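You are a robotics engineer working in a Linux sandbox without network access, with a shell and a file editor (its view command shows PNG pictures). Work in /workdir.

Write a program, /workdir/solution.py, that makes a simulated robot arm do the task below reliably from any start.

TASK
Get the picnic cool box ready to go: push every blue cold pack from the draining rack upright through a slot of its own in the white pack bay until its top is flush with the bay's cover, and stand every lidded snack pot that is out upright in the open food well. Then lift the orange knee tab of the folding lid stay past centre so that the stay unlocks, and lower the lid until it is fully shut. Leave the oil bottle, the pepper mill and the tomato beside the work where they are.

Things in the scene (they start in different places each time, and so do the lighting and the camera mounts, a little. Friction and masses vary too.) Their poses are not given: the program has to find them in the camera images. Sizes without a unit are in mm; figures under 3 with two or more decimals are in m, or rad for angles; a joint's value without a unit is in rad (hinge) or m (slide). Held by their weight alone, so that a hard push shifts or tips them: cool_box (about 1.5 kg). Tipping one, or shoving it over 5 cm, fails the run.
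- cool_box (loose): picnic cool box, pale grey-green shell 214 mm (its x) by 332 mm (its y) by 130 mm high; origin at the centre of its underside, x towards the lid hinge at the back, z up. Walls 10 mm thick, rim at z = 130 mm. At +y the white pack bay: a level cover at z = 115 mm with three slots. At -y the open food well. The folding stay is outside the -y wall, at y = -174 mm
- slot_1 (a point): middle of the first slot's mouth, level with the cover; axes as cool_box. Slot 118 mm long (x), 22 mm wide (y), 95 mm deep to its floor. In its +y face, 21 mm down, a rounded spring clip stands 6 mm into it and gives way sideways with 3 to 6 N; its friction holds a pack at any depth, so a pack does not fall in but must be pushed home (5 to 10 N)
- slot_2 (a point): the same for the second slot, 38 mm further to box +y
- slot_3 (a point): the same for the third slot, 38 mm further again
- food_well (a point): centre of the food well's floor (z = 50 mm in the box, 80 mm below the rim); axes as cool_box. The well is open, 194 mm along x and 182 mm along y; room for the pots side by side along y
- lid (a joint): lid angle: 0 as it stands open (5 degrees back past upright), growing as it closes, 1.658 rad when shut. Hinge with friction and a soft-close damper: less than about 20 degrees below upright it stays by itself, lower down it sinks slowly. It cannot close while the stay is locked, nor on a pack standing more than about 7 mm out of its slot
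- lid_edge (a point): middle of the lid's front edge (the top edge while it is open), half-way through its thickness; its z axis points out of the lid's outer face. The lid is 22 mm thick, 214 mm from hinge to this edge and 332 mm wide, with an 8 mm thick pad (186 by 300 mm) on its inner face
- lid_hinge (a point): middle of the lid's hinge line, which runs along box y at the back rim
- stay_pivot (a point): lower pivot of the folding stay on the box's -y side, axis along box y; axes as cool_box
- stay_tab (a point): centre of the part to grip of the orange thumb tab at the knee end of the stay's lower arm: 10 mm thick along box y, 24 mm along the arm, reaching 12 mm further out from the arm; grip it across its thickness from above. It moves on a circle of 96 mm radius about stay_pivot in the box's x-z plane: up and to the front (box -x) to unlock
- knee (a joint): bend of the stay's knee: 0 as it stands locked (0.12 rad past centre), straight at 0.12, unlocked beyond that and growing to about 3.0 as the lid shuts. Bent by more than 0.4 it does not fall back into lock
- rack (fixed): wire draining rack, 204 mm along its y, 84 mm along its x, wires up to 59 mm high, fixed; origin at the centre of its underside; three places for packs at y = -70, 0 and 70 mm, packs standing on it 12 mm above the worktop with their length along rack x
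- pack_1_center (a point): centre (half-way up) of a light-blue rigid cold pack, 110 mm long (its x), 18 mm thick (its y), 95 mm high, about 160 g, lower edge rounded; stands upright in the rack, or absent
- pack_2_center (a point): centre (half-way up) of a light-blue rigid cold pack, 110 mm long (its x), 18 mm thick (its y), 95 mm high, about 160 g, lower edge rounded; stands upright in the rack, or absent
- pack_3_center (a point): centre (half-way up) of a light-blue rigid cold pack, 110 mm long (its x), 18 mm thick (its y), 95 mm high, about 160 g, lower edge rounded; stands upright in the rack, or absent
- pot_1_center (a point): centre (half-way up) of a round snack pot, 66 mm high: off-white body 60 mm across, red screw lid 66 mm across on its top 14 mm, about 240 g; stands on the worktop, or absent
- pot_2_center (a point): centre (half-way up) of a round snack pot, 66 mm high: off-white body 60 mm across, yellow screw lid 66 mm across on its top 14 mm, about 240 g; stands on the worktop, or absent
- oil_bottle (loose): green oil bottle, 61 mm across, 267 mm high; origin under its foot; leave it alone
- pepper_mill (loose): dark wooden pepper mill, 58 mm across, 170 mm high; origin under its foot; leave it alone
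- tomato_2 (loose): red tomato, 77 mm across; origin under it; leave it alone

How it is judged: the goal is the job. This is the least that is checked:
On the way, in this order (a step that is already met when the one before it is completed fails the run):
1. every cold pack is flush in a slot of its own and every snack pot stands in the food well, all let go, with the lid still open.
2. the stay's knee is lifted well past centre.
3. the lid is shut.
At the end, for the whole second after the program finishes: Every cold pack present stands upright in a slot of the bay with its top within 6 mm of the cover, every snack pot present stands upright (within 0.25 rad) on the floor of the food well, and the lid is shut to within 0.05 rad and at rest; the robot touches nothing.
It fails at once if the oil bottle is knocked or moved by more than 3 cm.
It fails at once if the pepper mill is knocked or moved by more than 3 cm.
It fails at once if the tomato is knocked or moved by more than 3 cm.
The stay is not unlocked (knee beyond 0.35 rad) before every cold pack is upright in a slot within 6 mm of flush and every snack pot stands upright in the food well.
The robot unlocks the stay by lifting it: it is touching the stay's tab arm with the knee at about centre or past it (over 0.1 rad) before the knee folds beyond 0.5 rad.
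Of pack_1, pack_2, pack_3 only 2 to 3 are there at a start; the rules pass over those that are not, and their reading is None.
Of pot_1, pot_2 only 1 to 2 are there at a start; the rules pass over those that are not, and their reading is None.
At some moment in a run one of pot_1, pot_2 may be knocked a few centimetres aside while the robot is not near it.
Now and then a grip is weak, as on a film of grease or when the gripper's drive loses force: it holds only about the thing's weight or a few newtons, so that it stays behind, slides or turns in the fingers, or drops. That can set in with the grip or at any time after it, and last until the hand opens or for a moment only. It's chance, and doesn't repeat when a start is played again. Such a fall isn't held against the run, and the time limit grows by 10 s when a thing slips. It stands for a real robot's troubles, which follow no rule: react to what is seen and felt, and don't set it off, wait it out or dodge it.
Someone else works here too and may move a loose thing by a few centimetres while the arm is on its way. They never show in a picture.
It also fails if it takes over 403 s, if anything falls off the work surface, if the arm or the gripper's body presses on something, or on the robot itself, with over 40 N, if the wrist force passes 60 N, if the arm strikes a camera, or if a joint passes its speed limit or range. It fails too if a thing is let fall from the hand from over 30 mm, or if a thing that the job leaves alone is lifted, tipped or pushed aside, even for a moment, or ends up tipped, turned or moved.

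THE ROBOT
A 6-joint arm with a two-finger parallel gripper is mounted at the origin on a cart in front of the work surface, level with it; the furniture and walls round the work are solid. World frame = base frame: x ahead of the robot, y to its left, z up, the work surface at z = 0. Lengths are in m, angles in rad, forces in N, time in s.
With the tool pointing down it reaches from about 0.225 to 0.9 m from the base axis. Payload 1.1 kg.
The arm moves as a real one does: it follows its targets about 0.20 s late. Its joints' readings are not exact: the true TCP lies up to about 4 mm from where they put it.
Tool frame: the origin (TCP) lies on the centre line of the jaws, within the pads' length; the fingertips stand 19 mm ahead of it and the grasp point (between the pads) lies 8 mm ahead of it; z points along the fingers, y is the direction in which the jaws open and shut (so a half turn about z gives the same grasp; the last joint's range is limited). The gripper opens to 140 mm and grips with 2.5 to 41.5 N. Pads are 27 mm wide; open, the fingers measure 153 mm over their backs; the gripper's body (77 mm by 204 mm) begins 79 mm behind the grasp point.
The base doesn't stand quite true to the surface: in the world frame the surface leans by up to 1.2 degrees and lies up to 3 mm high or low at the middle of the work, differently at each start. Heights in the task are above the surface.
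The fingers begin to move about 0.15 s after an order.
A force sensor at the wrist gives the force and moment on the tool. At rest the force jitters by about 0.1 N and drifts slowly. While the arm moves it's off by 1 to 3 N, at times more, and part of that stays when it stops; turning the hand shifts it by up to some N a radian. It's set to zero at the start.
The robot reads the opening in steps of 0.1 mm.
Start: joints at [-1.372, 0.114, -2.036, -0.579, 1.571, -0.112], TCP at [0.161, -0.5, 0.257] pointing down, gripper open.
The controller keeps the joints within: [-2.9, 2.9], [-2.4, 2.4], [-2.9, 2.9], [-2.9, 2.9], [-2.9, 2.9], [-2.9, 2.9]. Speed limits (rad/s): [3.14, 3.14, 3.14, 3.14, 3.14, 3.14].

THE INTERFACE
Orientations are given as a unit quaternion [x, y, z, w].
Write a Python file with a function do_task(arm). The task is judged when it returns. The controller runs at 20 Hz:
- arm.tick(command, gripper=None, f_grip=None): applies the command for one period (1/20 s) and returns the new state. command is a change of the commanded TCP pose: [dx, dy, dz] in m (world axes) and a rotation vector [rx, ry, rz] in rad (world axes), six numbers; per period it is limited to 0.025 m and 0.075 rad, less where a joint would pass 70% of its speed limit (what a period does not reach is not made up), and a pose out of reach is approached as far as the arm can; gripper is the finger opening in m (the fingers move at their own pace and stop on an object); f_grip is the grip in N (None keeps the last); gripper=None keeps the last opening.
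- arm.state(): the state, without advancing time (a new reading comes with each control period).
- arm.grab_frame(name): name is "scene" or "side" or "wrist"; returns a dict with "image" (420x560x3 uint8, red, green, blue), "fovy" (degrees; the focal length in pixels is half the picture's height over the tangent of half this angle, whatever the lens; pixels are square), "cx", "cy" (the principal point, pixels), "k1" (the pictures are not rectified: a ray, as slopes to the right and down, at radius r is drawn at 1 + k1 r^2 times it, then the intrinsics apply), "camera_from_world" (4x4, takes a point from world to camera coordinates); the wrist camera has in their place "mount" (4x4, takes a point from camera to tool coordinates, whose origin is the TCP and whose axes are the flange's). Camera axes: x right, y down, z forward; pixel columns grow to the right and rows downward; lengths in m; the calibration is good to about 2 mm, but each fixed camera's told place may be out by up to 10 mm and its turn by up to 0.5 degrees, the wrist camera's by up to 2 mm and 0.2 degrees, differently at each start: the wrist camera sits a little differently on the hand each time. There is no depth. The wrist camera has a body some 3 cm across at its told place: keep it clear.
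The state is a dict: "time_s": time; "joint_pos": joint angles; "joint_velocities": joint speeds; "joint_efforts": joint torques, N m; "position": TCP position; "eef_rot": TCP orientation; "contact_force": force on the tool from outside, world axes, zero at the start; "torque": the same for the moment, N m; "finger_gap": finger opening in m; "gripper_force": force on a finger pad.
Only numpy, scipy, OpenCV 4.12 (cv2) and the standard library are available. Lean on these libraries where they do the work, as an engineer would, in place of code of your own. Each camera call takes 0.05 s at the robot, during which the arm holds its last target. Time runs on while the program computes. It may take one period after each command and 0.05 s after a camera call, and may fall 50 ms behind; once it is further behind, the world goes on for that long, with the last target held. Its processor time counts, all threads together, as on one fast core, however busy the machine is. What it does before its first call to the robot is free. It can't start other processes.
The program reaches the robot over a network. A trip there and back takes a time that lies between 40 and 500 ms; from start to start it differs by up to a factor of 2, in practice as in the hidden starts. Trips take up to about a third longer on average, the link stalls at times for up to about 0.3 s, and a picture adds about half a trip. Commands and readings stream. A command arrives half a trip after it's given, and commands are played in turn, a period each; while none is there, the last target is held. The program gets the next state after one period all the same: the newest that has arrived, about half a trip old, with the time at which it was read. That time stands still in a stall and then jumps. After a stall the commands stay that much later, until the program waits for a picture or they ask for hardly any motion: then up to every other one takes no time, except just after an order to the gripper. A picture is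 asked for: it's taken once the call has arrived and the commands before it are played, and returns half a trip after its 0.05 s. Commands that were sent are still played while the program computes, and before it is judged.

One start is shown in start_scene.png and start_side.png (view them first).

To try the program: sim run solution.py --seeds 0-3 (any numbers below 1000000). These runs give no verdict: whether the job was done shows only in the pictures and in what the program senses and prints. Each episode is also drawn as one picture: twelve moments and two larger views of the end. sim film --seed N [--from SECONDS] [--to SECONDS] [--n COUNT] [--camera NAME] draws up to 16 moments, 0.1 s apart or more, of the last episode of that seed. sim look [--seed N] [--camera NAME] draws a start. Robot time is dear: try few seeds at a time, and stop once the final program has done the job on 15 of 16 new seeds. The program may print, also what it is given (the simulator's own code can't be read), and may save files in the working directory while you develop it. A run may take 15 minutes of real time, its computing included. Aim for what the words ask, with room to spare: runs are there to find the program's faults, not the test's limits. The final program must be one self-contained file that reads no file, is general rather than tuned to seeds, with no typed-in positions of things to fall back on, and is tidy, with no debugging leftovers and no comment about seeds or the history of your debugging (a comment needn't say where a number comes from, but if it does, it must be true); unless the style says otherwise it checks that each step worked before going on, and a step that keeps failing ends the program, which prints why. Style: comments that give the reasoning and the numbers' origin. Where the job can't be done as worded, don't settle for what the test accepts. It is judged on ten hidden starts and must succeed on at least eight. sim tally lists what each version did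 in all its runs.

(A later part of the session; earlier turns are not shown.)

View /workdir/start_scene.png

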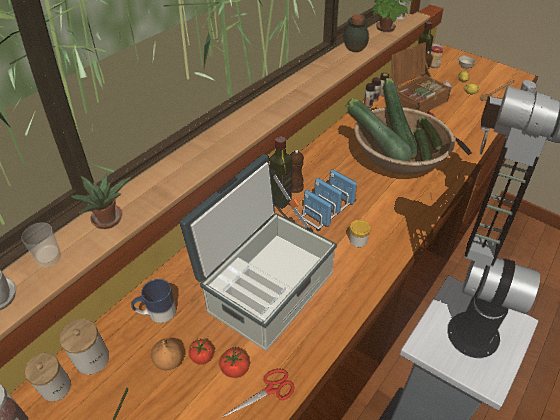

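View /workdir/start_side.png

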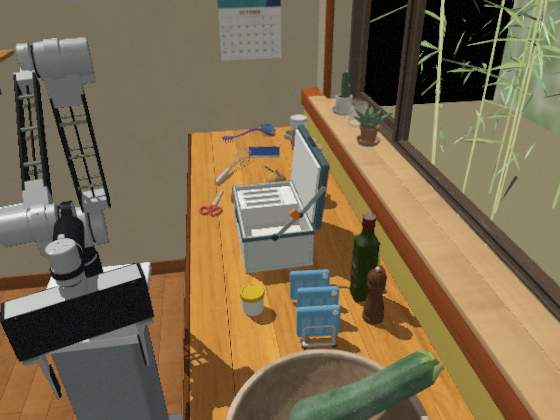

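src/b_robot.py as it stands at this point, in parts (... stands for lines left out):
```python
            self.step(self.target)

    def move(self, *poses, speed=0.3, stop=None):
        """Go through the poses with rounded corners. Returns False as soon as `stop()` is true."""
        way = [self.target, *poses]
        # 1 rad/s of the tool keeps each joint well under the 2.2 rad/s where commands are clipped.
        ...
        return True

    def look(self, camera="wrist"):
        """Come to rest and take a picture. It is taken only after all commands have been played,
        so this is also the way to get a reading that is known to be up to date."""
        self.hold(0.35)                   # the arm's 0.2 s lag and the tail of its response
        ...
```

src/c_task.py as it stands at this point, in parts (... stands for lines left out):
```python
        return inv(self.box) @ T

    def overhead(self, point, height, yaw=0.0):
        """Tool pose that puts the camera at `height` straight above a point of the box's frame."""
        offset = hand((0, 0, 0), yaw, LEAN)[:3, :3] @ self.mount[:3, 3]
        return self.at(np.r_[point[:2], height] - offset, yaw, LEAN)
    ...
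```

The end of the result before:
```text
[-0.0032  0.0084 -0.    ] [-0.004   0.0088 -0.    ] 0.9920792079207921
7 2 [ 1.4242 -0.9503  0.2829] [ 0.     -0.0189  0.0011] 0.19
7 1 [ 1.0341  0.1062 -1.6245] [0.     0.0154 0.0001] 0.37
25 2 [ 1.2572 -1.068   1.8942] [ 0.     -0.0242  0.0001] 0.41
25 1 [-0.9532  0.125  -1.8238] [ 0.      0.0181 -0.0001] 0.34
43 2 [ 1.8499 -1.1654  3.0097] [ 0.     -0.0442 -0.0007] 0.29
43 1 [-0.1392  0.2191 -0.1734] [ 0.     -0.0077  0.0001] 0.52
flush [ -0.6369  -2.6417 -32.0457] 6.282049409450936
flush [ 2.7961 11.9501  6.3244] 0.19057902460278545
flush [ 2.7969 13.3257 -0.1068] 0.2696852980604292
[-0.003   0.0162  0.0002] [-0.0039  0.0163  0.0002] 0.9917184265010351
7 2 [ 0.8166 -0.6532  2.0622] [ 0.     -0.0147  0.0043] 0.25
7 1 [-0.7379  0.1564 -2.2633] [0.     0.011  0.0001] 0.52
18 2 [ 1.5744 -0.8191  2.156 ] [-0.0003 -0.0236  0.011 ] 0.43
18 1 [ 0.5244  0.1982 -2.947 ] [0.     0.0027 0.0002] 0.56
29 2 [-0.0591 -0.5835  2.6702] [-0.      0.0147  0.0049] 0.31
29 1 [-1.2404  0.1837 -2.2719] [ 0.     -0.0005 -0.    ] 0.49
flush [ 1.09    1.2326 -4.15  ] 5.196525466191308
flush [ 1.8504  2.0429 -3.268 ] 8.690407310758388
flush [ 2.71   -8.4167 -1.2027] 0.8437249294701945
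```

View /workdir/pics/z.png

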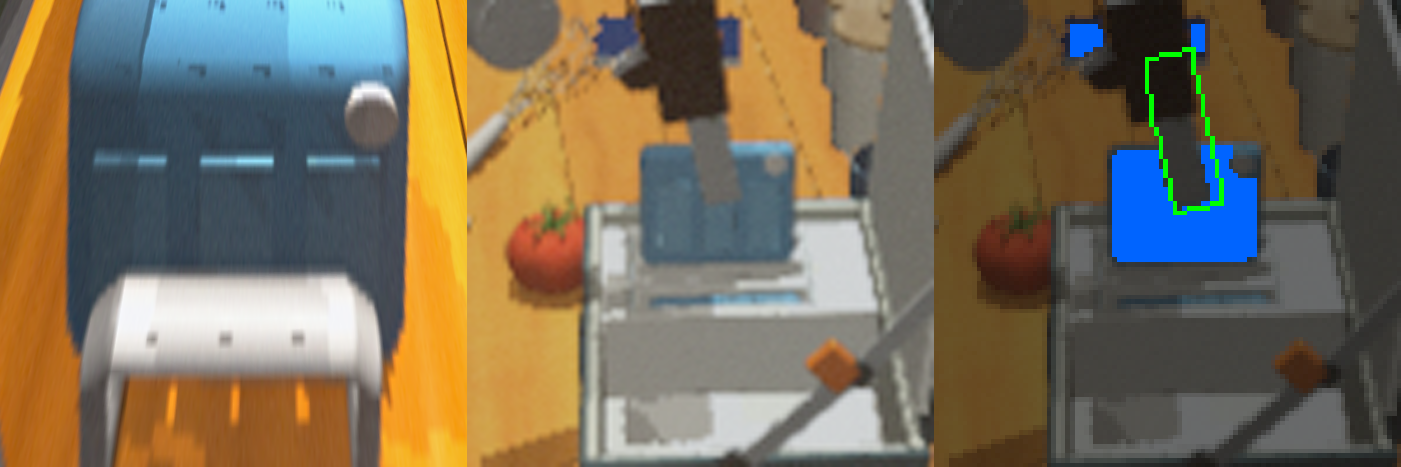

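```bash
cd /workdir; python3 - <<'E'
s=open('src/a_vision.py').read()
s=s.replace("np.array([0.041, 0.009, 0.035])","np.array([0.044, 0.009, 0.035])")
a=s.index('def lid_support'); b=s.index('def outline_planes')
s=s[:a]+'''CORNERS = np.array([(x, y, z) for x in (-1, 1) for y in (-1, 1) for z in (-1, 1)])
PACK_CORNERS = CORNERS * PACK_HALF


'''+s[b:]
s=s.replace("# ---- Finding packs and pots: convex shapes fitted to the outline of their colour ----","# ---- Finding packs: a rounded box fitted to the outline of their blue ----")
s=s.replace('''def fit_shape(sightings, support, guess, spread):
    """Pose at which a convex shape touches the outline planes of (view, mask) pairs.
    Returns it with the mean miss in pixels."""
    planes = [(view, *outline_planes(view, mask)) for view, mask in sightings]
''','''def fit_outlines(outlines, guess, spread):
    """Pose at which a pack touches the planes of its outlines, and the mean miss in pixels.
    `spread` is the deviation allowed from the guess in each of its six freedoms."""
''').replace("[p[2] for p in planes]","[outline[2] for outline in outlines]").replace("for view, normals, _, cut in planes:","for view, normals, _, cut in outlines:")
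s=s.replace("""            beyond = (normals @ offset + support(normals @ T[:3, :3])) * view.focal / np.linalg.norm(offset)
            beyond -= 1 + s[6]
""","""            beyond = normals @ offset + pack_support(normals @ T[:3, :3])
            beyond = beyond * view.focal / np.linalg.norm(offset) - 1 - s[6]
""")
s=s.replace("def outline_planes(view, mask):","def outline(view, mask):").replace("    return normals, np.sqrt(","    return view, normals, np.sqrt(").replace("[outline[2] for outline in outlines]","[o[2] for o in outlines]")
s=s.replace("""    convex hull: outward normals, weights, and whether the side is only where the view is cut.\"\"\"""","""    convex hull: (view, outward normals, weights, which sides are only where the view is cut).\"\"\"""")
a=s.index('def blue_near'); b=s.index('# ---- Finding pots')
s=s[:a]+'''def fit_pack(view, guess, spread, margin=12):
    """A pack's pose from the blue that lies mostly within `margin` pixels of where it is
    expected, and the fit's miss in pixels; (None, inf) if there is none."""
    zone = cv2.dilate(view.silhouette(apply(guess, PACK_CORNERS)), np.ones((2 * margin + 1,) * 2))
    parts = [b for b in blobs(view.blue(), 25) if (b & zone).sum() > 0.5 * b.sum()]
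    if sum(b.sum() for b in parts) < 200:
        return None, np.inf
    return fit_outlines([outline(view, sum(parts))], guess, spread)


def fit_fallen_pack(sightings):
    """Pose of a pack lying anyhow, from (view, mask) pairs taken from different places."""
    # Start where the rays through the masks' middles meet, from a spread of orientations.
    rays = [v.rays(middle(mask))[0] for v, mask in sightings]
    off_ray = [np.eye(3) - np.outer(r, r) / (r @ r) for r in rays]
    centre = np.linalg.solve(sum(off_ray), sum(m @ v.origin for m, (v, _) in zip(off_ray, sightings)))
    view, mask = sightings[0]
    shadow = view.on_plane(cv2.findNonZero(mask), np.eye(4), centre[2])[:, :2]
    yaw = np.radians(cv2.minAreaRect(shadow.astype(np.float32))[2])
    outlines, spread = [outline(*s) for s in sightings], np.array([0.05] * 3 + [1.0] * 3)
    starts = [turn(Z, yaw + side) * turn(X, lean) * turn(Y, spin) for side in (0, np.pi / 2)
              for lean in (0, -0.8, 0.8, np.pi / 2) for spin in (0, np.pi / 2)]
    pack, miss = min((fit_outlines(outlines, pose(centre, r), spread) for r in starts), key=lambda f: f[1])

    # The outline is the same either way up; the cap, which is not blue, marks the top.
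    def cap_seen(T):
        caps = [apply(T, PACK_CAP * (1, np.sign(apply(inv(T), v.origin)[1]), 1)
                      + grid(*[np.linspace(-0.005, 0.005, 4)] * 2, 0.0)[..., [0, 2, 1]]) for v, _ in sightings]
        return sum((1 - v.sample(v.blue() | v.hidden, cap)).mean() for (v, _), cap in zip(sightings, caps))

    return max((pack @ pose(rotation=turn(axis, np.pi)) for axis in (0 * X, X, Y, Z)), key=cap_seen), miss


'''+s[b:]
s=s.replace('''    def channels(self):''','''    def cover(self, points):
        """Leave out a known thing: what lies behind its outline is treated as not seen."""
        outline = cv2.dilate(self.silhouette(points), np.ones((5, 5)))
        self.hidden |= outline
        self.known |= outline

    def channels(self):''').replace('''        self.hidden = np.ones(self.size, np.uint8)''','''        self.known = np.zeros(self.size, np.uint8)
        self.hidden = np.ones(self.size, np.uint8)''').replace("| (b > 200))\n","| (b > 200)) & (self.known == 0)\n")
s=s.replace("def __init__(self, frame, tool, gap):","def __init__(self, frame, tool, gap, shift=(0, 0, 0)):")
s=s.replace('''        self.pose = tool @ frame["mount"] if "mount" in frame else inv(frame["camera_from_world"])
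''','''        if "mount" in frame:              # `shift` corrects the camera's told place
            self.pose = tool @ pose(shift) @ frame["mount"]
        else:
            self.pose = pose(shift) @ inv(frame["camera_from_world"])
''')
s=s.replace("    prior, step = box, np.zeros(6)\n","    prior, step, spread = box, np.zeros(6), np.array(spread)\n").replace("step, x_scale=0.01,","step, x_scale=spread,")
s=s.replace("def fit_box(views, box, spread):","def fit_box(view, box, spread):")
a=s.index("    whites = [whiteness"); b=s.index("# ---- Finding packs")
s=s[:a]+'''    white = whiteness(view)
    # Edges next to the fingers, a pack or a pot's lid belong to those, not to the box.
    coloured = (view.greyness() < 0.45) & (view.image.max(2) > 90)
    clear = 1 - cv2.dilate(view.hidden | coloured, np.ones((7, 7)))
    for reach in (10, 5, 2.5):            # pixels searched to either side of each edge
        points, normals = apply(box, EDGE_POINTS), EDGE_NORMALS @ box[:3, :3].T
        uv = view.project(points)
        along = view.project(points + 1e-3 * np.cross(normals, box[:3, 2])) - uv
        across = along[:, ::-1] * (1, -1) / (np.linalg.norm(along, axis=1, keepdims=True) + 1e-9)
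        across *= np.sign((across * (view.project(points + 1e-3 * normals) - uv)).sum(1))[:, None]
        offsets = np.arange(-reach - 1, reach + 1.1, 0.25)
        line = uv[:, None] + across[:, None] * offsets[:, None]
        profile = map_coordinates(white, [line[..., 1], line[..., 0]], order=1)
        drop = profile[:, :-8] - profile[:, 8:]           # over 2 px
        peak = drop.argmax(1)
        seen = visible_edges(view, box) & (view.sample(clear, points) > 0.99)
        ok = seen & (drop.max(1) > 12) & (peak > 0) & (peak < drop.shape[1] - 1)
        found, scale = uv + across * offsets[peak + 4, None], reach / 4

        def misses(s):
            return ((view.project(apply(nudged(prior, s), EDGE_POINTS)) - found) * across).sum(1)[ok]

        def residuals(s):
            miss = misses(s) / scale      # outliers (shadows, clips) saturate; the prior does not
            return np.r_[scale * np.sign(miss) * np.sqrt(np.log1p(miss ** 2)), s / spread]

        step = least_squares(residuals, step, x_scale=spread, max_nfev=15).x
        box = nudged(prior, step)
    return box, (np.abs(misses(step)) < 1.2).sum() / max(seen.sum(), 100)


'''+s[b:]
s+='''

def on_white_body(view, foot):
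    """Whether a pot's off-white body shows under its lid, as it does under no tomato or lemon."""
    towards = (view.origin - foot) * (1, 1, 0)
    front = foot + POT_BODY_R * towards / np.linalg.norm(towards) + np.outer([0.02, 0.03, 0.04], Z)
    return np.median(view.sample(view.greyness(), front)) > 0.58
'''
open('src/a_vision.py','w').write(s)
E
cat > src/b_robot.py <<'E'


# ---- Moving the arm ----

PERIOD = 0.05


class Robot:
    """Smooth moves to absolute tool poses, on top of the arm's incremental commands."""

    def __init__(self, arm):
        self.arm = arm
        self.state = arm.state()
        self.target = self.tool
        self.opening = WIDE
        self.camera_shift = {name: np.zeros(3) for name in ("scene", "side", "wrist")}

    @property
    def tool(self):
        return pose(self.state["position"], Rotation.from_quat(self.state["eef_rot"]))

    @property
    def gap(self):
        return self.state["finger_gap"]

    @property
    def force(self):
        return self.state["contact_force"]

    def step(self, target, **gripper):
        spin = (rotation_of(target) * rotation_of(self.target).inv()).as_rotvec()
        self.state = self.arm.tick(np.r_[target[:3, 3] - self.target[:3, 3], spin], **gripper)
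        self.target = target

    def hold(self, seconds):
        for _ in range(round(seconds / PERIOD)):
            self.step(self.target)

    def move(self, *poses, speed=0.3, stop=None):
        """Go through the poses with rounded corners. Returns False as soon as `stop()` is true."""
        way = [self.target, *poses]
        # At 0.9 rad/s of the tool the joints stay under the 2.2 rad/s where commands are clipped.
        spans = [max(np.linalg.norm((b - a)[:3, 3]) / speed,
                     (rotation_of(b) * rotation_of(a).inv()).magnitude() / 0.9, 1e-3)
                 for a, b in zip(way, way[1:])]
        knots = np.r_[0, np.cumsum(spans)]
        # Two running means over the path round off its start, corners and end; creeping needs none.
        window = 5 if speed > 0.06 else 1
        times = np.clip(np.arange(2 - window, knots[-1] / PERIOD + window) * PERIOD, 0, knots[-1])
        path = np.array([np.interp(times, knots, c) for c in np.array(way)[:, :3, 3].T] + [times])
        for _ in range(2):
            path = uniform_filter1d(path, window, mode="nearest")
        spins = Slerp(knots, Rotation.from_matrix(np.array(way)[:, :3, :3]))
        for *position, time in path.T:
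            self.step(pose(position, spins(np.clip(time, 0, knots[-1]))))
            if stop and stop():
                return False
        return True

    def settle(self, stop=None):
        """Wait until the readings show the arm at rest on its target, or for 1.2 s of their own
        clock (which stands still when the link stalls) if something holds it off."""
        since = self.state["time_s"]
        while self.state["time_s"] - since < 1.2:
            self.step(self.target)
            if stop and stop():
                return False
            if (np.linalg.norm((self.tool - self.target)[:3, 3]) < 0.0008
                    and np.abs(self.state["joint_velocities"]).max() < 0.01):
                break
        return True

    def push(self, *poses, speed, limit):
        """A move that ends early if the force changes by `limit`: then the arm is eased back to
        where that was read and that pose is returned, otherwise None.
        Link and servo delay the stop by about 0.5 s and contact adds 3 to 4 N/mm (measured), so
        each 10 mm/s of speed towards something hard can add 20 N."""
        self.settle()
        unloaded, over = self.force, []

        def loaded():
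            over.append(self.tool if np.linalg.norm(self.force - unloaded) > limit else None)
            return len(over) > 1 and over[-1] is not None and over[-2] is not None

        if self.move(*poses, speed=speed, stop=loaded) and self.settle(loaded):
            return None
        self.move(over[-2], speed=0.06)
        return over[-2]

    def look(self, camera="wrist"):
        """Come to rest and take a picture."""
        self.hold(0.35)                   # the arm's 0.2 s lag and the tail of its response
        for _ in range(4):
            view = self.snap(camera)
            if np.abs(self.state["joint_velocities"]).max() < 0.012:
                break
        return view

    def snap(self, camera):
        frame = self.arm.grab_frame(camera)
        self.state = self.arm.state()
        return View(frame, self.tool, self.gap, self.camera_shift[camera])

    def resync(self):
        """At rest and free of contact the arm is on its target: drop any error in our copy of it."""
        self.target = self.tool

    def order(self, opening, force=None):
        """Start the fingers moving."""
        self.opening = opening
        self.step(self.target, gripper=opening, f_grip=force)

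    def await_fingers(self):
        """Wait until the fingers have arrived or stopped on something."""
        first, last, since = self.gap, self.gap, self.state["time_s"]
        while abs(self.gap - self.opening) > 0.001:
            self.step(self.target)
            if abs(self.gap - last) > 0.0003:
                last, since = self.gap, self.state["time_s"]
            if self.state["time_s"] - since > (0.25 if abs(self.gap - first) > 0.002 else 1.2):
                break

    def fingers(self, opening, force=None):
        self.order(opening, force)
        self.await_fingers()


# ---- Room for the hand ----

def hand_spheres(tool, opening, mount):
    """Centres and radii that stand for the hand and the wrist at a tool pose."""
    rows = [(x, side * (opening / 2 + back), z, 0) for side in (-1, 1) for x in (-PAD_HALF, 0, PAD_HALF)
            for z in np.linspace(TIP, -0.07, 9) for back in (0, 0.0065 + 0.07 * (TIP - z))]
    # The body, 77 by 204 mm from 71 mm behind the TCP, with 6 mm to spare.
    rows += [(x, y, z, 0.006) for x in (-0.0385, 0, 0.0385) for y in np.linspace(-0.102, 0.102, 13)
             for z in (-0.071, -0.105, -0.14)]
    # The camera, and a bracket that the fixed cameras show on the opposite side.
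    rows += [(*mount, 0.025), (-0.045, 0, -0.10, 0.025)]
    rows = np.array(rows)
    # Fitted to the arm's readings: the wrist is 214 mm behind the TCP, and a 154 mm link, square to
    # the tool, leads from it back to joint 4 in the arm's plane, 59 mm left of the base axis.
    wrist = apply(tool, -0.214 * Z)
    left = turn(Z, np.arctan2(wrist[1], wrist[0]) - np.arcsin(0.059 / np.hypot(*wrist[:2]))).apply(Y)
    link = np.cross(left, tool[:3, 2])
    link *= 0.154 / np.linalg.norm(link)
    return (np.vstack([apply(tool, rows[:, :3]), wrist + np.outer([0, 0.5, 1], link)]),
            np.r_[rows[:, 3], [0.05] * 3])


def block(frame, xs, ys, zs):
    """An obstacle between the given bounds of a frame: (its pose's inverse, its half sizes)."""
    bounds = np.array([xs, ys, zs], float)
    return inv(frame @ pose(bounds.mean(1))), np.ptp(bounds, axis=1) / 2


def clearance(centres, radii, blocks):
    return min(((np.abs(apply(to_block, centres)) - half).max(1) - radii).min() for to_block, half in blocks)
E
cat > src/c_task.py <<'E'


# ---- The job ----

LEAN = 0.2            # leaning the hand back keeps its camera off the bottle and the lid
ACROSS = np.pi / 2    # yaw with the jaws along box x and the camera towards +y
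TRAVEL_Z = 0.27       # the fingertips pass 30 mm over the tab, a hanging pack 30 mm over the stay
TRAVEL_X = -0.04      # the hand's body, 109 mm to a corner, stays 35 mm off the lid at any yaw
GRIP_DEPTH = 0.035    # fingertips below a thing's top: for a pack, 10 mm over the rack's wires
CARRY_GRIP = 25.0     # ten times a pot's weight, yet a jammed thing slides before the wrist's 60 N
TRIAL_LIFT = 0.012    # a grip is checked this high, well within the 30 mm that a thing may fall
HOVER = 0.03          # a pack that has slid to the fingertips still arrives above the cover
TRIES = 8             # actions on one thing before giving up

PACK_GRIP = hand((0, 0, PACK_HALF[2] - GRIP_DEPTH + TIP), 0, LEAN)      # tool in the pack's frame
POT_GRIP_Z = POT_HEIGHT - GRIP_DEPTH + TIP                              # TCP above the pot's foot
# Two pots side by side leave 15 mm to each other and to the walls. The first goes next to the bay,
# where the camera can see it while the second is brought in.
POT_SPOTS = [np.array([-0.025, y, FLOOR_Z]) for y in (-0.024, -0.106)]

# Deviations allowed to a fit: x, y, z, then turns about them. FIXED pins a freedom.
FIXED = 1e-5
SLIDING = (0.02, 0.02, FIXED, FIXED, FIXED, 0.1)


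class Slipped(Exception):
    """The thing is not where the hand should have it; `where` is the place to look first."""

    def __init__(self, where):
        self.where = where


def pack_grips():
    """Every way to pinch a pack, as (tool in the pack's frame, width): along each of its axes, from
    all sides in steps of 15 degrees."""
    for jaw, first, second in ((Y, X, Z), (X, Z, Y), (Z, X, Y)):
        for angle in np.arange(24) * np.pi / 12:
            ahead = np.cos(angle) * first + np.sin(angle) * second
            across = np.cross(jaw, ahead)
            if jaw is Y:                  # on the faces, GRIP_DEPTH in from the edge
                edge = 1 / np.max(np.abs(ahead) / PACK_HALF)
                places = [-ahead * (edge - GRIP_DEPTH + TIP)]
            elif abs(ahead[1]) > 0.6:     # on the rim, the pad's corner 2 mm short of the far face
                beyond = TIP * abs(ahead[1]) + PAD_HALF * abs(across[1]) - (PACK_HALF[1] - 0.002)
                # The pad's deepest corner is at the middle of the rim or 22 mm to one side.
                corner = TIP * ahead + PAD_HALF * across * np.sign(across[1] * ahead[1])
                places = [first * (off - corner @ first) - Y * np.sign(ahead[1]) * beyond
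                          for off in (-0.022, 0, 0.022)]
            else:
                continue
            for place in places:
                for flip in (1, -1):
                    axes = Rotation.from_matrix(np.column_stack([flip * across, flip * jaw, ahead]))
                    yield pose(place, axes), 2 * PACK_HALF @ jaw


class Job:
    """Poses are kept in the world frame, but planned in the box's, which lies on the worktop."""

    def __init__(self, arm):
        self.robot = Robot(arm)
        self.box = self.mount = self.rack = None
        self.racked = []                  # poses of the packs still to be fetched
        self.filled = []                  # numbers of the slots with a pack pushed home
        self.pots = {}                    # colour -> foot, where last seen

    # -- Places and routes --

    def at(self, position, yaw=0.0, tilt=0.0):
        return self.box @ hand(position, yaw, tilt)

    def local(self, T):
        return inv(self.box) @ T

    def overhead(self, point, height, yaw=0.0):
        """Tool pose that puts the camera at `height` straight above a point of the box's frame."""
        return self.at(np.r_[point[:2], height] - apply(hand((0, 0, 0), yaw, LEAN), self.mount), yaw, LEAN)

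    def route(self, start, goal, height=TRAVEL_Z):
        """Up, along a lane in front of the lid, the stay and the bottle, and down again."""
        ends = self.local(start), self.local(goal)
        turns = [rotation_of(inv(hand((0, 0, 0))) @ T).as_rotvec() for T in ends]
        big_turn = np.linalg.norm(turns[0] - turns[1]) > 0.6
        if np.linalg.norm((ends[0] - ends[1])[:2, 3]) < 0.09 and not big_turn:
            return [raised(start, max(0, (goal - start)[2, 3])), raised(goal, max(0, (start - goal)[2, 3])), goal]
        ups = [raised(T, max(0, height - T[2, 3])) for T in ends]
        lane = [pose(X * min(0, TRAVEL_X - T[0, 3])) @ T for T in ups]
        # Turning by way of the mean of the two turns from straight ahead never winds the last joint up.
        between = hand((lane[0] + lane[1])[:3, 3] / 2) @ pose(rotation=Rotation.from_rotvec(np.mean(turns, 0)))
        return [self.box @ T for T in (ups[0], lane[0], between, lane[1], ups[1])] + [goal]

    def travel(self, goal, opening):
        """Take the empty hand to a pose, the fingers moving once it is clear of things."""
        way = self.route(self.robot.target, goal)
        self.robot.move(way[0])
        self.robot.order(opening)
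        self.robot.move(*way[1:])
        self.robot.await_fingers()

    def look_down(self, point, height, yaw=0.0, opening=WIDE):
        self.travel(self.overhead(point, height, yaw), opening)
        view = self.robot.look()
        self.robot.resync()
        return view

    def obstacles(self, but=None):
        box, wall = self.box, 0.013       # 10 mm and the trim
        inner_x, inner_y = (-INNER_X, INNER_X), (-INNER_Y, INNER_Y)
        outer_x, outer_y = (-INNER_X - wall, INNER_X + wall), (-INNER_Y - wall, INNER_Y + wall)
        blocks = [block(box, (-1, 1), (-1, 1), (-1, 0)),
                  block(box, inner_x, inner_y, (0, FLOOR_Z)),
                  block(box, inner_x, (BAY_Y, INNER_Y), (0, COVER_Z)),
                  block(box @ pose(HINGE, turn(Y, LID_SHUT - np.pi / 2)), (-0.008, 0.1), outer_y, (0, LID_LENGTH)),
                  block(box @ pose(PIVOT, turn(Y, -0.82)), (-0.01, 0.22), (-0.006, 0.006), (-0.015, 0.02))]
        for side in (0, 1):
            blocks += [block(box, sorted((inner_x[side], outer_x[side])), outer_y, (0, RIM_Z + 0.002)),
                       block(box, outer_x, sorted((inner_y[side], outer_y[side])), (0, RIM_Z + 0.002))]
        # The rack (with two packs its middle is known to 35 mm only). What stands behind and beyond
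        # it, and past the box's other end, is not located: the hand keeps out of those zones.
        blocks += [block(self.rack, (-0.042, 0.042), (-0.125, 0.125), (0, 0.059)),
                   block(self.rack, (0.075, 1), (-1, 0.25), (0, 0.27)),
                   block(self.rack, (-1, 1), (-1, -0.19), (0, 0.14)),
                   block(box, (-1, 1), (outer_y[1], 1), (0, 0.1))]
        blocks += [(inv(pack), PACK_HALF) for pack in self.racked]
        across = (-POT_LID_R, POT_LID_R)
        return blocks + [block(pose(foot, rotation_of(box)), across, across, (0, POT_HEIGHT))
                         for colour, foot in self.pots.items() if colour != but]

    def room(self, tool, opening, blocks, heights=(0, 0.025, 0.06)):
        """Least distance from the hand to anything as it comes straight down to a pose."""
        centres, radii = hand_spheres(tool, opening, self.mount)
        return min(clearance(centres + Z * h, radii, blocks) for h in heights)

    # -- Finding things --

    def survey(self):
        """Find everything roughly in the fixed cameras, then the box and packs in the wrist's."""
        robot = self.robot
        fixed = {name: robot.snap(name) for name in ("scene", "side")}
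        wrist = robot.snap("wrist")
        self.mount = apply(inv(wrist.tool), wrist.origin)
        area, half = pose(X * np.mean(REACH)), (np.ptp(REACH) / 2, 0.6)
        robot.move(raised(robot.target, 0.07))
        for view in fixed.values():
            self.box = search_box(view, area, *half, 0.5)
            view = self.look_down((0, -0.02), 0.49)
            self.box, matched = fit_box(view, search_box(view, self.box, 0.05, 0.05, 0.15),
                                        (0.01, 0.01, 0.01, 0.03, 0.03, 0.05))
            dbg('box', pr(self.box), matched)
            if matched > 0.6:
                break
        else:
            raise Failed("the cool box was not found")
        # The box now serves to correct the fixed cameras' places.
        seen = {name: fit_box(v, search_box(v, self.box, 0.04, 0.04, 0), SLIDING)[0] for name, v in fixed.items()}
        self.calibrate_height()
        for name in fixed:
            robot.camera_shift[name] = (self.box - seen[name])[:3, 3]

        for colour in LID_TINT:
            for name, view in fixed.items():
                foot, score = find_lid(view, colour, area, *half)
                dbg(colour, name, apply(area, foot), score, on_white_body(view, apply(area, foot)))
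                if score > 0.5 and on_white_body(view, apply(area, foot)):
                    self.pots[colour] = apply(area, foot) + robot.camera_shift[name]
                    break
        if not self.pots:
            raise Failed("no snack pot was found")

        # Other things are blue too, but only the packs are so in both pictures at their height.
        points = apply(area, grid(*[np.arange(-h, h, 0.004) for h in half], 0.08))
        both = np.all([v.sample(v.blue(), points) > 0.5 for v in fixed.values()], axis=0)
        patches = blobs(cv2.morphologyEx(both.astype(np.uint8), cv2.MORPH_CLOSE, np.ones((15, 15))), 50)
        if not patches:
            raise Failed("no cold packs were found")
        self.find_racked(apply(inv(self.box), points[max(patches, key=np.sum) > 0].mean(0)))

    def calibrate_height(self):
        """Touch the cover. The camera's place on the hand is some mm out, and this makes heights
        seen and heights felt agree, so that a fingertip can tell when a pack is flush."""
        spot = (SLOTS[0] + SLOTS[1]) / 2 + Z * TIP
        self.travel(self.at(spot + Z * 0.012), 0)
        touch = self.robot.push(self.at(spot - Z * 0.008), speed=0.007, limit=4)
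        if touch is None:
            raise Failed("the bay's cover was not felt where it was seen")
        error = self.local(touch)[2, 3] - spot[2]
        dbg('touch', error)
        self.box = raised(self.box, error)
        self.robot.camera_shift["wrist"] = -Z * error

    def find_racked(self, near):
        view = self.look_down(near, 0.44)
        for mask in blobs(view.blue(), 1200):             # a pack's top alone covers 3500 px from here
            top = view.on_plane(cv2.findNonZero(mask), self.box, PACK_RACK_Z + PACK_HALF[2] - PACK_EDGE)
            (centre,), axes = cv2.PCACompute(top[:, :2], None)
            guess = self.box @ pose((*centre, PACK_RACK_Z), turn(Z, np.arctan(axes[0, 1] / axes[0, 0])))
            self.racked.append(fit_outlines([outline(view, mask)], guess, SLIDING)[0])
        self.racked.sort(key=lambda pack: -self.local(pack)[1, 3])      # none is carried over another
        dbg('racked', *[pr(self.local(p)) for p in self.racked])
        if not 2 <= len(self.racked) <= len(SLOTS):
            raise Failed(f"{len(self.racked)} packs were seen in the rack")
        self.rack = self.racked[0] @ pose(-Z * PACK_RACK_Z)
        self.rack[:3, 3] += np.mean(self.racked, axis=0)[:3, 3] - self.racked[0][:3, 3]

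    def track_box(self, view):
        """Follow the box, which the clips or someone else may have shifted. Returns how far."""
        box, matched = fit_box(view, self.box, SLIDING)
        if matched < 0.8:
            box, matched = max((box, matched), fit_box(view, search_box(view, self.box, 0.06, 0.06, 0.2), SLIDING),
                               key=lambda fit: fit[1])
        dbg('track', pr(self.local(box)), matched)
        if matched < 0.4:
            raise Failed("the cool box was lost from sight")
        moved, self.box = np.linalg.norm(self.local(box)[:3, 3]), box
        return moved

    def view_box(self):
        view = self.look_down((0, -0.02), 0.49)
        self.track_box(view)
        return view

    def search_places(self, first):
        """Where to look for a fallen thing: where it left the hand, then all along the way."""
        first, rack = apply(inv(self.box), first), self.local(self.rack)[:3, 3]
        return [(min(x, 0.03), y) for x, y in (first[:2], (0, 0), (-0.08, rack[1] / 2), (-0.08, rack[1]))]

    def hide_other_packs(self, view):
        for pack in self.racked:
            view.cover(apply(pack, PACK_CORNERS))
        for k in self.filled:
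            view.cover(apply(self.box, SLOTS[k] + CORNERS * (*SLOT_HALF, 0)))
        return view

    def find_pack(self, near):
        """Full pose of the one pack that is neither waiting in the rack nor pushed home."""
        def loose_blue(view):
            parts = [b for b in blobs(self.hide_other_packs(view).blue(), 150)
                     if (view.on_plane(middle(b), self.box, 0.06)[0, :2] < (0.2, 0.22)).all()]
            if sum(b.sum() for b in parts) < 1000:
                return None
            # Rack wires may cut the blue into pieces; a pack's diagonal is under 200 px from here.
            main = middle(max(parts, key=np.sum))
            return sum(b for b in parts if np.linalg.norm(middle(b) - main) < 100)

        self.view_box()
        for place in self.search_places(near):
            view = self.look_down(place, 0.47)
            mask = loose_blue(view)
            if mask is None:
                continue
            x, y, _ = view.on_plane(middle(mask), self.box, 0.08)[0]
            # Three views round it; over the box the camera has to stay in front of the lid.
            x = min(x, 0.02 if y > -0.28 else 0.08)
            views = [self.look_down((x + dx, y + dy), 0.45) for dx, dy in ((0, -0.07), (-0.06, 0), (0, 0.07))]
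            sightings = [(v, mask) for v in views for mask in [loose_blue(v)] if mask is not None]
            if len(sightings) > 1:
                pack, miss = fit_fallen_pack(sightings)
                dbg('found pack', pr(self.local(pack)), miss, self.local(pack)[:3, 2])
                if miss < 4:
                    return pack
        raise Failed("a pack that slipped was not found again")

    def in_well(self, point):
        x, y, _ = apply(inv(self.box), point)
        return abs(x) < INNER_X and -INNER_Y < y < BAY_Y

    def see_pot(self, view, colour, half=0.08):
        """Look for an upright pot round its last place, on the worktop, the well's floor or the cover."""
        x, y, _ = apply(inv(self.box), self.pots[colour])
        best = 0.45                       # lids in sight score 0.7 to 0.9, or 0.5 if half hidden
        for level in (0, FLOOR_Z, COVER_Z):
            frame = self.box @ pose((x, y, level))
            foot, score = find_lid(view, colour, frame, half, half)
            in_box = (np.abs((foot + (x, y, 0))[:2]) < (INNER_X, INNER_Y)).all()
            under = FLOOR_Z if self.in_well(apply(frame, foot)) else COVER_Z * in_box
            if score > best and under == level:
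                best, self.pots[colour] = score, apply(frame, foot)
        dbg('see pot', colour, best, apply(inv(self.box), self.pots[colour]))
        return best > 0.45

    def find_pot(self, colour):
        """Measure a pot from straight above, searching for it first if it is not there."""
        def measure():
            x, y, _ = apply(inv(self.box), self.pots[colour])
            return self.see_pot(self.look_down((min(x, 0.03), y), 0.42), colour)

        if measure():
            return
        for place in self.search_places(self.pots[colour]):
            self.pots[colour] = apply(self.box, (*place, 0))
            if self.see_pot(self.look_down(place, 0.49), colour, 0.2) and measure():
                return
        raise Failed(f"the {colour} pot does not stand upright anywhere in sight")

    # -- Gripping and carrying --

    def pick_up(self, tool, width, opening, still_in_place):
        """Grip and lift a little. If the grip is weak or `still_in_place(view)` finds that the thing
        did not come along, it is set down again, the hand is withdrawn and False is returned."""
        robot = self.robot
        self.travel(raised(tool, GRIP_DEPTH + 0.015), opening)
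        if robot.push(tool, speed=0.03, limit=6) is None:
            robot.fingers(0, CARRY_GRIP)
            dbg('gripped', robot.gap, robot.state["gripper_force"])
            if self.holds(width, firmly=True):
                robot.move(raised(tool, TRIAL_LIFT), speed=0.04)
                if still_in_place(robot.look()) and self.holds(width, firmly=True):
                    return True
                robot.push(tool, speed=0.008, limit=5)
            robot.fingers(opening)
        print("A grip did not take; trying again.")
        robot.move(raised(robot.target, GRIP_DEPTH + 0.025), speed=0.1)
        return False

    def holds(self, width, firmly=False):
        robot = self.robot
        if firmly:
            return abs(robot.gap - width) < 0.004 and robot.state["gripper_force"] > CARRY_GRIP / 2
        return robot.gap > width - 0.012

    def carry(self, way, width, speed=0.3):
        self.robot.move(*way, speed=speed, stop=lambda: not self.holds(width))
        view = self.robot.look()
        self.check_held(width)
        return view

    def check_held(self, width):
        if not self.holds(width):
            print("Something slipped from the hand; looking for it.")
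            raise Slipped(self.robot.tool[:3, 3])

    def let_go(self, opening):
        """Open, and rise until the fingertips are above the thing's top."""
        self.robot.fingers(opening)
        self.robot.move(raised(self.robot.target, 0.085), speed=0.12)

    # -- Packs --

    def upright_at(self, slot, bottom):
        """A pack's pose with its lower edge `bottom` above the mouth of a slot."""
        return self.box @ pose(SLOTS[slot] + Z * (PACK_HALF[2] + bottom))

    def slot_under(self, pack):
        """The free slot that the pack stands in, past its clip, or None."""
        for slot in set(range(len(SLOTS))) - set(self.filled):
            T = inv(self.upright_at(slot, 0)) @ pack
            if (np.abs(T[:2, 3]) < 0.008).all() and T[2, 3] < -0.027 and lean_of(T) < 0.15:
                return slot
        return None

    def entry_depth(self, grip):
        """How deep a pack goes in before the fingertips are within 6 mm of the cover."""
        return apply(grip, [(x, 0, TIP) for x in (-PAD_HALF, PAD_HALF)])[:, 2].min() + PACK_HALF[2] - 0.006

    def stow_pack(self, pack, slot):
        """Act on the pack as it is seen to stand, until it is flush in a slot."""
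        tidy = True                       # as it stood in the rack
        for _ in range(TRIES):
            try:
                standing_in = self.slot_under(pack)
                if standing_in is not None:
                    if self.press_home(pack, standing_in):
                        return self.filled.append(standing_in)
                    raise Slipped(pack[:3, 3])
                pack = self.fetch_racked(pack, slot) if tidy else self.fetch_fallen(pack, slot)
            except Slipped as slip:
                pack = self.find_pack(slip.where)
            on_rack = inv(self.rack) @ pack
            tidy = (lean_of(on_rack) < 0.15 and abs(on_rack[2, 3] - PACK_RACK_Z) < 0.01
                    and (np.abs(on_rack[:2, 3]) < (0.03, 0.125)).all())
        raise Failed("a pack could not be brought into its slot")

    def fetch_racked(self, pack, slot):
        """From the rack into a slot; returns the pack's pose as it is left."""
        x, y, _ = self.local(pack)[:3, 3]
        yaw = np.arctan(np.tan(yaw_of(self.local(pack))))         # either end may point ahead
        view = self.look_down((x, y), 0.33, yaw, opening=0.044)   # 13 mm of play, 19 mm off the next pack
        pack, miss = fit_pack(view, self.box @ pose((x, y, PACK_RACK_Z), turn(Z, yaw)), SLIDING)
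        dbg('fine', pack is not None and pr(self.local(pack)), miss)
        if miss > 3:
            raise Slipped(view.origin)

        def in_place(view):
            held, miss = fit_pack(view, view.tool @ inv(PACK_GRIP), (0.0005, 0.003, 0.01, FIXED, FIXED, 0.01))
            dbg('lifted', held is not None and pr(PACK_GRIP @ inv(view.tool) @ held), miss)
            return miss < 2 and abs((PACK_GRIP @ inv(view.tool) @ held)[2, 3]) < TRIAL_LIFT / 2

        if not self.pick_up(pack @ PACK_GRIP, 2 * PACK_HALF[1], 0.044, in_place):
            return pack
        return self.insert(PACK_GRIP, 2 * PACK_HALF[1], slot)

    def fetch_fallen(self, pack, slot):
        """Bring a fallen pack into a slot, or else lay it on the cover, from where it can be stood up."""
        grip, width, goal, upright = self.plan_regrip(pack, slot)
        opening = width + 0.022
        if not self.pick_up(pack @ grip, width, opening, lambda view: True):
            raise Slipped(pack[:3, 3])
        if upright:
            flip = inv(self.upright_at(slot, 0)) @ goal
            return self.insert(pose(rotation=rotation_of(flip)) @ grip, width, slot)
        place = self.local(goal)
        self.carry(self.route(self.robot.target, raised(goal @ grip, 0.025), TRAVEL_Z + 0.03), width, 0.2)
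        self.robot.push(raised(self.box @ place @ grip, -0.008), speed=0.008, limit=4)
        self.let_go(opening)
        raise Slipped(goal[:3, 3])

    def plan_regrip(self, pack, slot):
        """The grip with most room and least tilt that takes a pack to a slot or, failing that, flat
        onto the cover. Returns (grip, width, the pack's goal pose, whether that is the slot)."""
        blocks = self.obstacles()
        half_turns = [pose(), pose(rotation=turn(Z, np.pi))]
        on_cover = self.box @ pose((-0.02, (BAY_Y + INNER_Y) / 2 - 0.004, COVER_Z + PACK_HALF[1]))
        flat = [on_cover @ pose(rotation=turn(X, a)) @ h for a in (ACROSS, -ACROSS) for h in half_turns]

        def strain(tool, opening):
            """Lower is better; infinite for a pose that tilts over 52 degrees, winds the last joint
            more than 2.3 rad of its 2.9, or collides."""
            tilt, forward = np.pi - lean_of(tool), tool[:3, 3] * (1, 1, 0)
            if tilt > 0.91 or tool[:3, 0] @ forward < np.cos(2.3) * np.linalg.norm(forward) * np.hypot(*tool[:2, 0]):
                return np.inf
            room = self.room(tool, opening, blocks)
            return np.inf if room < -0.003 else 0.004 * tilt ** 2 - min(room, 0.006)

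        picks = [(strain(pack @ grip, width + 0.022), grip, width) for grip, width in pack_grips()]
        for upright in (True, False):
            options = []
            for cost, grip, width in (p for p in picks if np.isfinite(p[0])):
                depth = self.entry_depth(grip)
                if upright and depth < 0.032:             # it has to get past the clip, 21 mm down
                    continue
                for goal in [self.upright_at(slot, -depth) @ h for h in half_turns] if upright else flat:
                    # Gripped far from its centre, a lying pack would twist in the fingers.
                    lever = np.linalg.norm((pack @ grip @ pose(Z * TIP) - pack)[:2, 3])
                    options.append((cost + strain(goal @ grip, width + 0.012) + 0.05 * lever, grip, width, goal))
            for cost, grip, width, goal in sorted(options, key=lambda o: o[0]):
                lane = self.route(pack @ grip, goal @ grip, TRAVEL_Z + 0.03)[:-1]
                if np.isfinite(cost) and all(self.room(T, width, blocks, (0,)) > 0 for T in lane):
                    dbg('plan', upright, cost, width, pr(self.local(pack @ grip)), pr(self.local(goal @ grip)), lean_of(pack @ grip), lean_of(goal @ grip))
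                    return grip, width, goal, upright
        raise Failed("a pack has fallen where the hand cannot get at it")

    def seen_grip(self, wrist, grip, width):
        """The grip as it really is. The side camera shows whether the pack has slid or turned; the
        wrist camera, which also measures the slot, gives its place across the slot."""
        side = self.hide_other_packs(self.robot.snap("side"))
        held = wrist.tool @ inv(grip)
        seen, miss = fit_pack(side, held, (0.01, FIXED, 0.02, FIXED, 0.3, FIXED), 8)
        dbg('side', seen is not None and pr(inv(held) @ seen), miss)
        if miss < 1.5:
            slide = inv(held) @ seen      # unslipped packs read within 3 mm and 0.03 rad
            if np.linalg.norm(slide[:3, 3]) > 0.006 or lean_of(slide) > 0.06:
                held = seen
        roll = FIXED if width < 0.05 else 0.03            # held by its rim, it can roll as well
        seen, miss = fit_pack(self.hide_other_packs(wrist), held, (0.001, 0.004, 0.003, roll, FIXED, 0.005))
        dbg('wrist', seen is not None and pr(inv(held) @ seen), miss)
        if miss < 3:
            held = held @ pose(Y * (inv(held) @ seen)[1, 3])
        return inv(held) @ wrist.tool

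    def insert(self, grip, width, slot):
        """Take the held pack over the slot and in as far as the fingers allow; returns its pose."""
        robot = self.robot
        way = self.route(robot.target, self.upright_at(slot, HOVER) @ grip, TRAVEL_Z + 0.03 * (grip is not PACK_GRIP))
        for aim in (0, 0, 0.003, -0.003, 0.006, -0.006):  # if it catches, it tries beside that
            view = self.carry(way, width)
            if self.track_box(view) > 0.01:
                view = self.carry([self.upright_at(slot, HOVER) @ grip], width, 0.1)
                self.track_box(view)
            grip = self.seen_grip(view, grip, width)
            aimed = pose(Y * aim) @ grip
            robot.move(self.upright_at(slot, HOVER - 0.005) @ aimed, self.upright_at(slot, 0.008) @ aimed, speed=0.05)
            caught = robot.push(self.upright_at(slot, -0.011) @ aimed, speed=0.01, limit=8)
            self.check_held(width)
            dbg('entry', caught is None, robot.force)
            if caught is None:
                break
            way = [self.upright_at(slot, HOVER) @ grip]
        else:
            raise Failed("a pack catches on the mouth of its slot")
        # The clip presses the pack against the -y face, 2 mm off centre: going along spares the box.
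        depth = min(self.entry_depth(grip), 0.05)
        robot.push(self.upright_at(slot, -depth) @ pose(-Y * 0.002) @ grip, speed=0.02, limit=16)
        dbg('in', robot.force, robot.state["gripper_force"])
        expected = robot.tool @ inv(grip)
        self.let_go(width + 0.012)
        view = self.look_down(SLOTS[slot], 0.39, opening=0.06)
        self.track_box(view)
        # The top's apparent length tells its height, to about 2 mm.
        pack, miss = fit_pack(self.hide_other_packs(view), expected, (0.003, 0.003, 0.03, 0.02, 0.02, 0.02))
        dbg('seat', pack is not None and pr(inv(self.upright_at(slot, 0)) @ pack), miss)
        if miss > 2 or self.slot_under(pack) != slot:
            raise Slipped(expected[:3, 3])
        return pack

    def press_home(self, pack, slot):
        """Push with the closed fingertips; flush means that they stop level with the cover."""
        flush = self.at(SLOTS[slot] + Z * TIP - Y * 0.002)
        proud = self.local(pack)[2, 3] + PACK_HALF[2] - COVER_Z
        self.travel(raised(flush, proud + 0.012), 0)
        # The clip takes 10 N at most; ending 3 mm below the cover limits the last push to about 20 N.
        self.robot.push(raised(flush, -0.003), speed=0.02, limit=18)
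        self.robot.settle()
        left = (self.robot.tool - flush)[2, 3]
        dbg('pressed', left, self.robot.force)
        self.robot.move(raised(self.robot.target, 0.02), speed=0.06)
        return abs(left) < 0.003

    # -- Pots --

    def stow_pot(self, colour, spot):
        robot, width = self.robot, 2 * POT_LID_R - 0.001          # the pads' ribs take up 1 mm
        held = pose(Z * POT_GRIP_Z) @ hand((0, 0, 0), ACROSS)     # tool in the pot's frame

        def slide(view):
            """How far the pot has slid down in the fingers, by its lid's apparent size."""
            drops = np.arange(0, GRIP_DEPTH, 0.003)
            scores = [find_lid(view, colour, view.tool @ inv(held) @ pose(-Z * d), 0.012, 0.012)[1] for d in drops]
            dbg('pot slide', drops[np.argmax(scores)], max(scores))
            return drops[np.argmax(scores)] if max(scores) > 0.3 else GRIP_DEPTH

        for _ in range(TRIES):
            self.find_pot(colour)
            foot = apply(inv(self.box), self.pots[colour])
            if self.in_well(self.pots[colour]) and self.leaves_room(colour):
                return
            blocks = self.obstacles(but=colour)
            yaw, opening = max(((ACROSS + d, o) for d in np.arange(-2.4, 0.5, 0.2) for o in (0.1, 0.08)),
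                               key=lambda c: min(self.room(self.at(foot + Z * POT_GRIP_Z, c[0]), c[1], blocks), 0.012)
                               - 0.002 * abs(c[0] - ACROSS) + 0.2 * c[1])
            dbg('pot grip', yaw, opening)
            if not self.pick_up(self.at(foot + Z * POT_GRIP_Z, yaw), width, opening,
                                lambda view: slide(view) < TRIAL_LIFT * 0.6):
                continue
            try:
                # It crosses with its foot 25 mm over the stay's pivot and hovers 10 mm over the rim.
                hover = Z * (RIM_Z + 0.01 - FLOOR_Z)
                view = self.carry(self.route(robot.target, self.box @ pose(spot + hover) @ held, 0.215), width)
                self.track_box(view)
                place = self.box @ pose(self.free_spot(view, colour, spot))
                lowered = slide(view)
                robot.move(raised(place, hover[2]) @ held, speed=0.06)
                robot.move(raised(place, lowered + 0.012) @ held, speed=0.06)
                robot.push(raised(place, -0.008) @ held, speed=0.008, limit=4)
                dbg('pot down', pr(inv(place @ held) @ robot.tool), robot.gap)
                self.pots[colour] = place[:3, 3]
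                self.let_go(width + 0.016)
            except Slipped as slip:
                self.pots[colour] = slip.where
        raise Failed(f"the {colour} pot could not be stood in the well")

    def spot_room(self, spot, others):
        """Least gap from a pot at `spot`, and the open fingers at its sides, to the other pots."""
        outline = spot + np.outer([-0.022, 0, 0.022], X)  # three discs cover the pot and the fingers
        return min([np.linalg.norm((outline - apply(inv(self.box), foot))[:, :2], axis=1).min() - 2 * POT_LID_R
                    for foot in others], default=np.inf)

    def free_spot(self, view, colour, spot):
        """The planned spot, or the roomiest if the other pot has come to stand near it."""
        others = [c for c in self.pots if c != colour and self.in_well(self.pots[c])]
        for other in others:
            self.see_pot(view, other)
        feet = [self.pots[c] for c in others]
        if self.spot_room(spot, feet) > 0.008:
            return spot
        # These keep a pot 7 mm off the end walls and the hand's body 10 mm off the lid.
        spots = [np.array([x, y, FLOOR_Z]) for x in (-0.038, -0.012) for y in (-0.116, -0.014)]
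        spot = max(spots, key=lambda s: self.spot_room(s, feet))
        if self.spot_room(spot, feet) < 0:
            raise Failed("the first pot has moved and leaves no room for the second")
        return spot

    def leaves_room(self, colour):
        """Whether a pot in the well can stay there, or is in the way of one still to come."""
        waiting = any(not self.in_well(foot) for foot in self.pots.values())
        return not waiting or max(self.spot_room(s, [self.pots[colour]]) for s in POT_SPOTS) > 0.008

    # -- The stay and the lid --

    def check_packed(self):
        view = self.view_box()
        for slot in self.filled:
            top = apply(self.box, SLOTS[slot] + np.outer(np.linspace(-0.04, 0.04, 20), X) - Y * 0.002)
            if view.sample(view.blue(), top).mean() < 0.6:
                raise Failed(f"slot {slot + 1} does not show its pack")
        return [c for c in self.pots if not (self.see_pot(view, c) and self.in_well(self.pots[c]))]

    def tab_angle(self):
        """The tab's bearing from its pivot, from the side camera, which sees it against the box's
        pale inside; None if it is not within 1 rad of its locked place."""
        view = self.robot.look("side")
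        r, g, b = view.channels()
        orange = (r - b > 0.5 * r) & (r > 70) & (np.abs((g - b) / (r - b + 1e-6) - 0.38) < 0.15)
        pixels = cv2.findNonZero(cv2.morphologyEx(orange.astype(np.uint8), cv2.MORPH_OPEN, np.ones((3, 3))))
        if pixels is None:
            return None
        x, _, z = (view.on_plane(pixels, self.box, STAY_Y, axis=1) - PIVOT).T
        angles = np.arctan2(z, x)
        on_arc = (np.abs(np.hypot(x, z) - TAB_RADIUS) < 0.016) & (np.abs(angles - TAB_LOCKED - 0.35) < 0.65)
        dbg('tab pixels', on_arc.sum(), np.median(angles[on_arc]) if on_arc.any() else None)
        # The whole tab shows, not only its grip part, which lies 0.05 rad further round (measured).
        return np.median(angles[on_arc]) + 0.05 if on_arc.sum() > 15 else None

    def on_tab(self, angle, back=0.0):
        """The hand gripping the tab and turning with it, or drawn back from there."""
        place = PIVOT + TAB_RADIUS * np.array([np.cos(angle), 0, np.sin(angle)])
        return self.at(place, 0, LEAN + angle - TAB_LOCKED) @ pose(-Z * (GRASP + back))

    def unlock_stay(self):
        """Swing the tab 0.55 rad, which by the measured linkage bends the knee 0.9 rad; 0.4 rad of
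        swing (knee 0.7) is accepted, well beyond the 0.4 from which it stays unlocked."""
        robot, angle = self.robot, TAB_LOCKED
        for _ in range(4):
            self.travel(self.on_tab(angle, 0.06), 0.04)
            self.track_box(robot.look())
            robot.move(self.on_tab(angle, 0.05), speed=0.05)
            if robot.push(self.on_tab(angle), speed=0.025, limit=5) is None:
                unloaded = robot.force
                robot.fingers(0, 10)      # the stay needs 2 N; a light grip cannot lift the box
                angle = self.swing_tab(angle, unloaded)
                robot.fingers(0.04)
            robot.move(self.on_tab(angle, 0.06), speed=0.1)
            self.view_box()
            angle = self.tab_angle() or TAB_LOCKED
            if angle > TAB_LOCKED + 0.4:
                return
            if angle < TAB_LOCKED + 0.1:
                angle = TAB_LOCKED
        raise Failed("the stay did not unlock")

    def swing_tab(self, angle, unloaded):
        """Follow the tab's circle, giving way to any force that is not along it, since the pivot is
        known to a few mm only. Returns the angle reached."""
        robot, give = self.robot, np.zeros(3)
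        while angle < TAB_LOCKED + 0.55 and abs(robot.gap - TAB_THICK) < 0.004:
            along = self.box[:3, :3] @ (-np.sin(angle), 0, np.cos(angle))
            force = robot.force - unloaded
            if np.linalg.norm(force) > 15:
                break
            # 0.3 mm/s per N on 4 N/mm of stiffness is slow enough for 0.5 s of delay.
            give += 0.0003 * PERIOD * (force - along * (force @ along))
            angle += 0.07 * PERIOD
            robot.step(pose(give) @ self.on_tab(angle))
            if round(angle / .0035) % 20 == 0: dbg('swing', angle, force, give * 1e3)
        robot.hold(0.5)
        return angle

    def on_lid(self, angle, off=0.0):
        """The upright hand with its fingertips `off` from the lid's outer face, 30 mm from its edge."""
        rise = LID_SHUT - angle
        along, out = np.array([-np.cos(rise), 0, np.sin(rise)]), np.array([np.sin(rise), 0, np.cos(rise)])
        return self.at(HINGE + along * (LID_LENGTH - 0.03) + out * (LID_THICK + off) + (PAD_HALF, 0, TIP))

    def shut_lid(self):
        """Draw the lid over from behind until its damper takes it down, and feel that it is shut."""
        robot = self.robot
        behind = self.on_lid(0, 0.012)
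        robot.order(0.02)
        robot.move(self.at((TRAVEL_X, 0, behind[2, 3] + 0.07)), raised(behind, 0.07), speed=0.25)
        # Drawing the lid takes under 1 N; 7 N at its top would tip the box.
        if (robot.push(behind, speed=0.03, limit=5) is not None
                or robot.push(*map(self.on_lid, np.arange(0.1, 0.95, 0.1)), speed=0.035, limit=4.5) is not None):
            robot.move(robot.target @ pose((0.01, 0, 0)), raised(robot.target, 0.1), speed=0.1)
            raise Failed("the lid does not give way")
        robot.move(*[self.on_lid(a, 0.005) for a in np.arange(1.0, LID_SHUT - 0.1, 0.1)], speed=0.04)
        shut = self.on_lid(LID_SHUT)
        for _ in range(4):
            robot.push(raised(shut, -0.006), speed=0.008, limit=6)
            robot.settle()
            gap = (robot.tool - shut)[2, 3]
            dbg('lid', gap, robot.force)
            robot.move(raised(robot.target, 0.004), speed=0.03)
            if abs(gap) < 0.004:          # 0.025 rad at this distance from the hinge
                return robot.move(raised(shut, 0.1), speed=0.15)
        robot.move(raised(robot.target, 0.1), speed=0.15)
        raise Failed(f"the lid stays {gap * 1000:.0f} mm open")

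    def run(self):
        self.survey()
        while self.racked:
            self.stow_pack(self.racked.pop(0), min(set(range(len(SLOTS))) - set(self.filled)))
        for _ in range(3):
            nearest_first = sorted(self.pots, key=lambda c: -apply(inv(self.box), self.pots[c])[1])
            for colour, spot in zip(nearest_first, POT_SPOTS):
                self.stow_pot(colour, spot)
            if not self.check_packed():
                break
        else:
            raise Failed("not every pot stands in the well")
        self.tab_angle()
        self.unlock_stay()
        self.shut_lid()
        self.robot.settle()


def do_task(arm):
    job = Job(arm)
    try:
        job.run()
        print(f"Done: {len(job.filled)} packs and {len(job.pots)} pots are in, and the lid is shut.")
    except Failed as why:
        print("Stopped:", why)
E
sh mk.sh; sim run devsol.py --seeds 9,11
```

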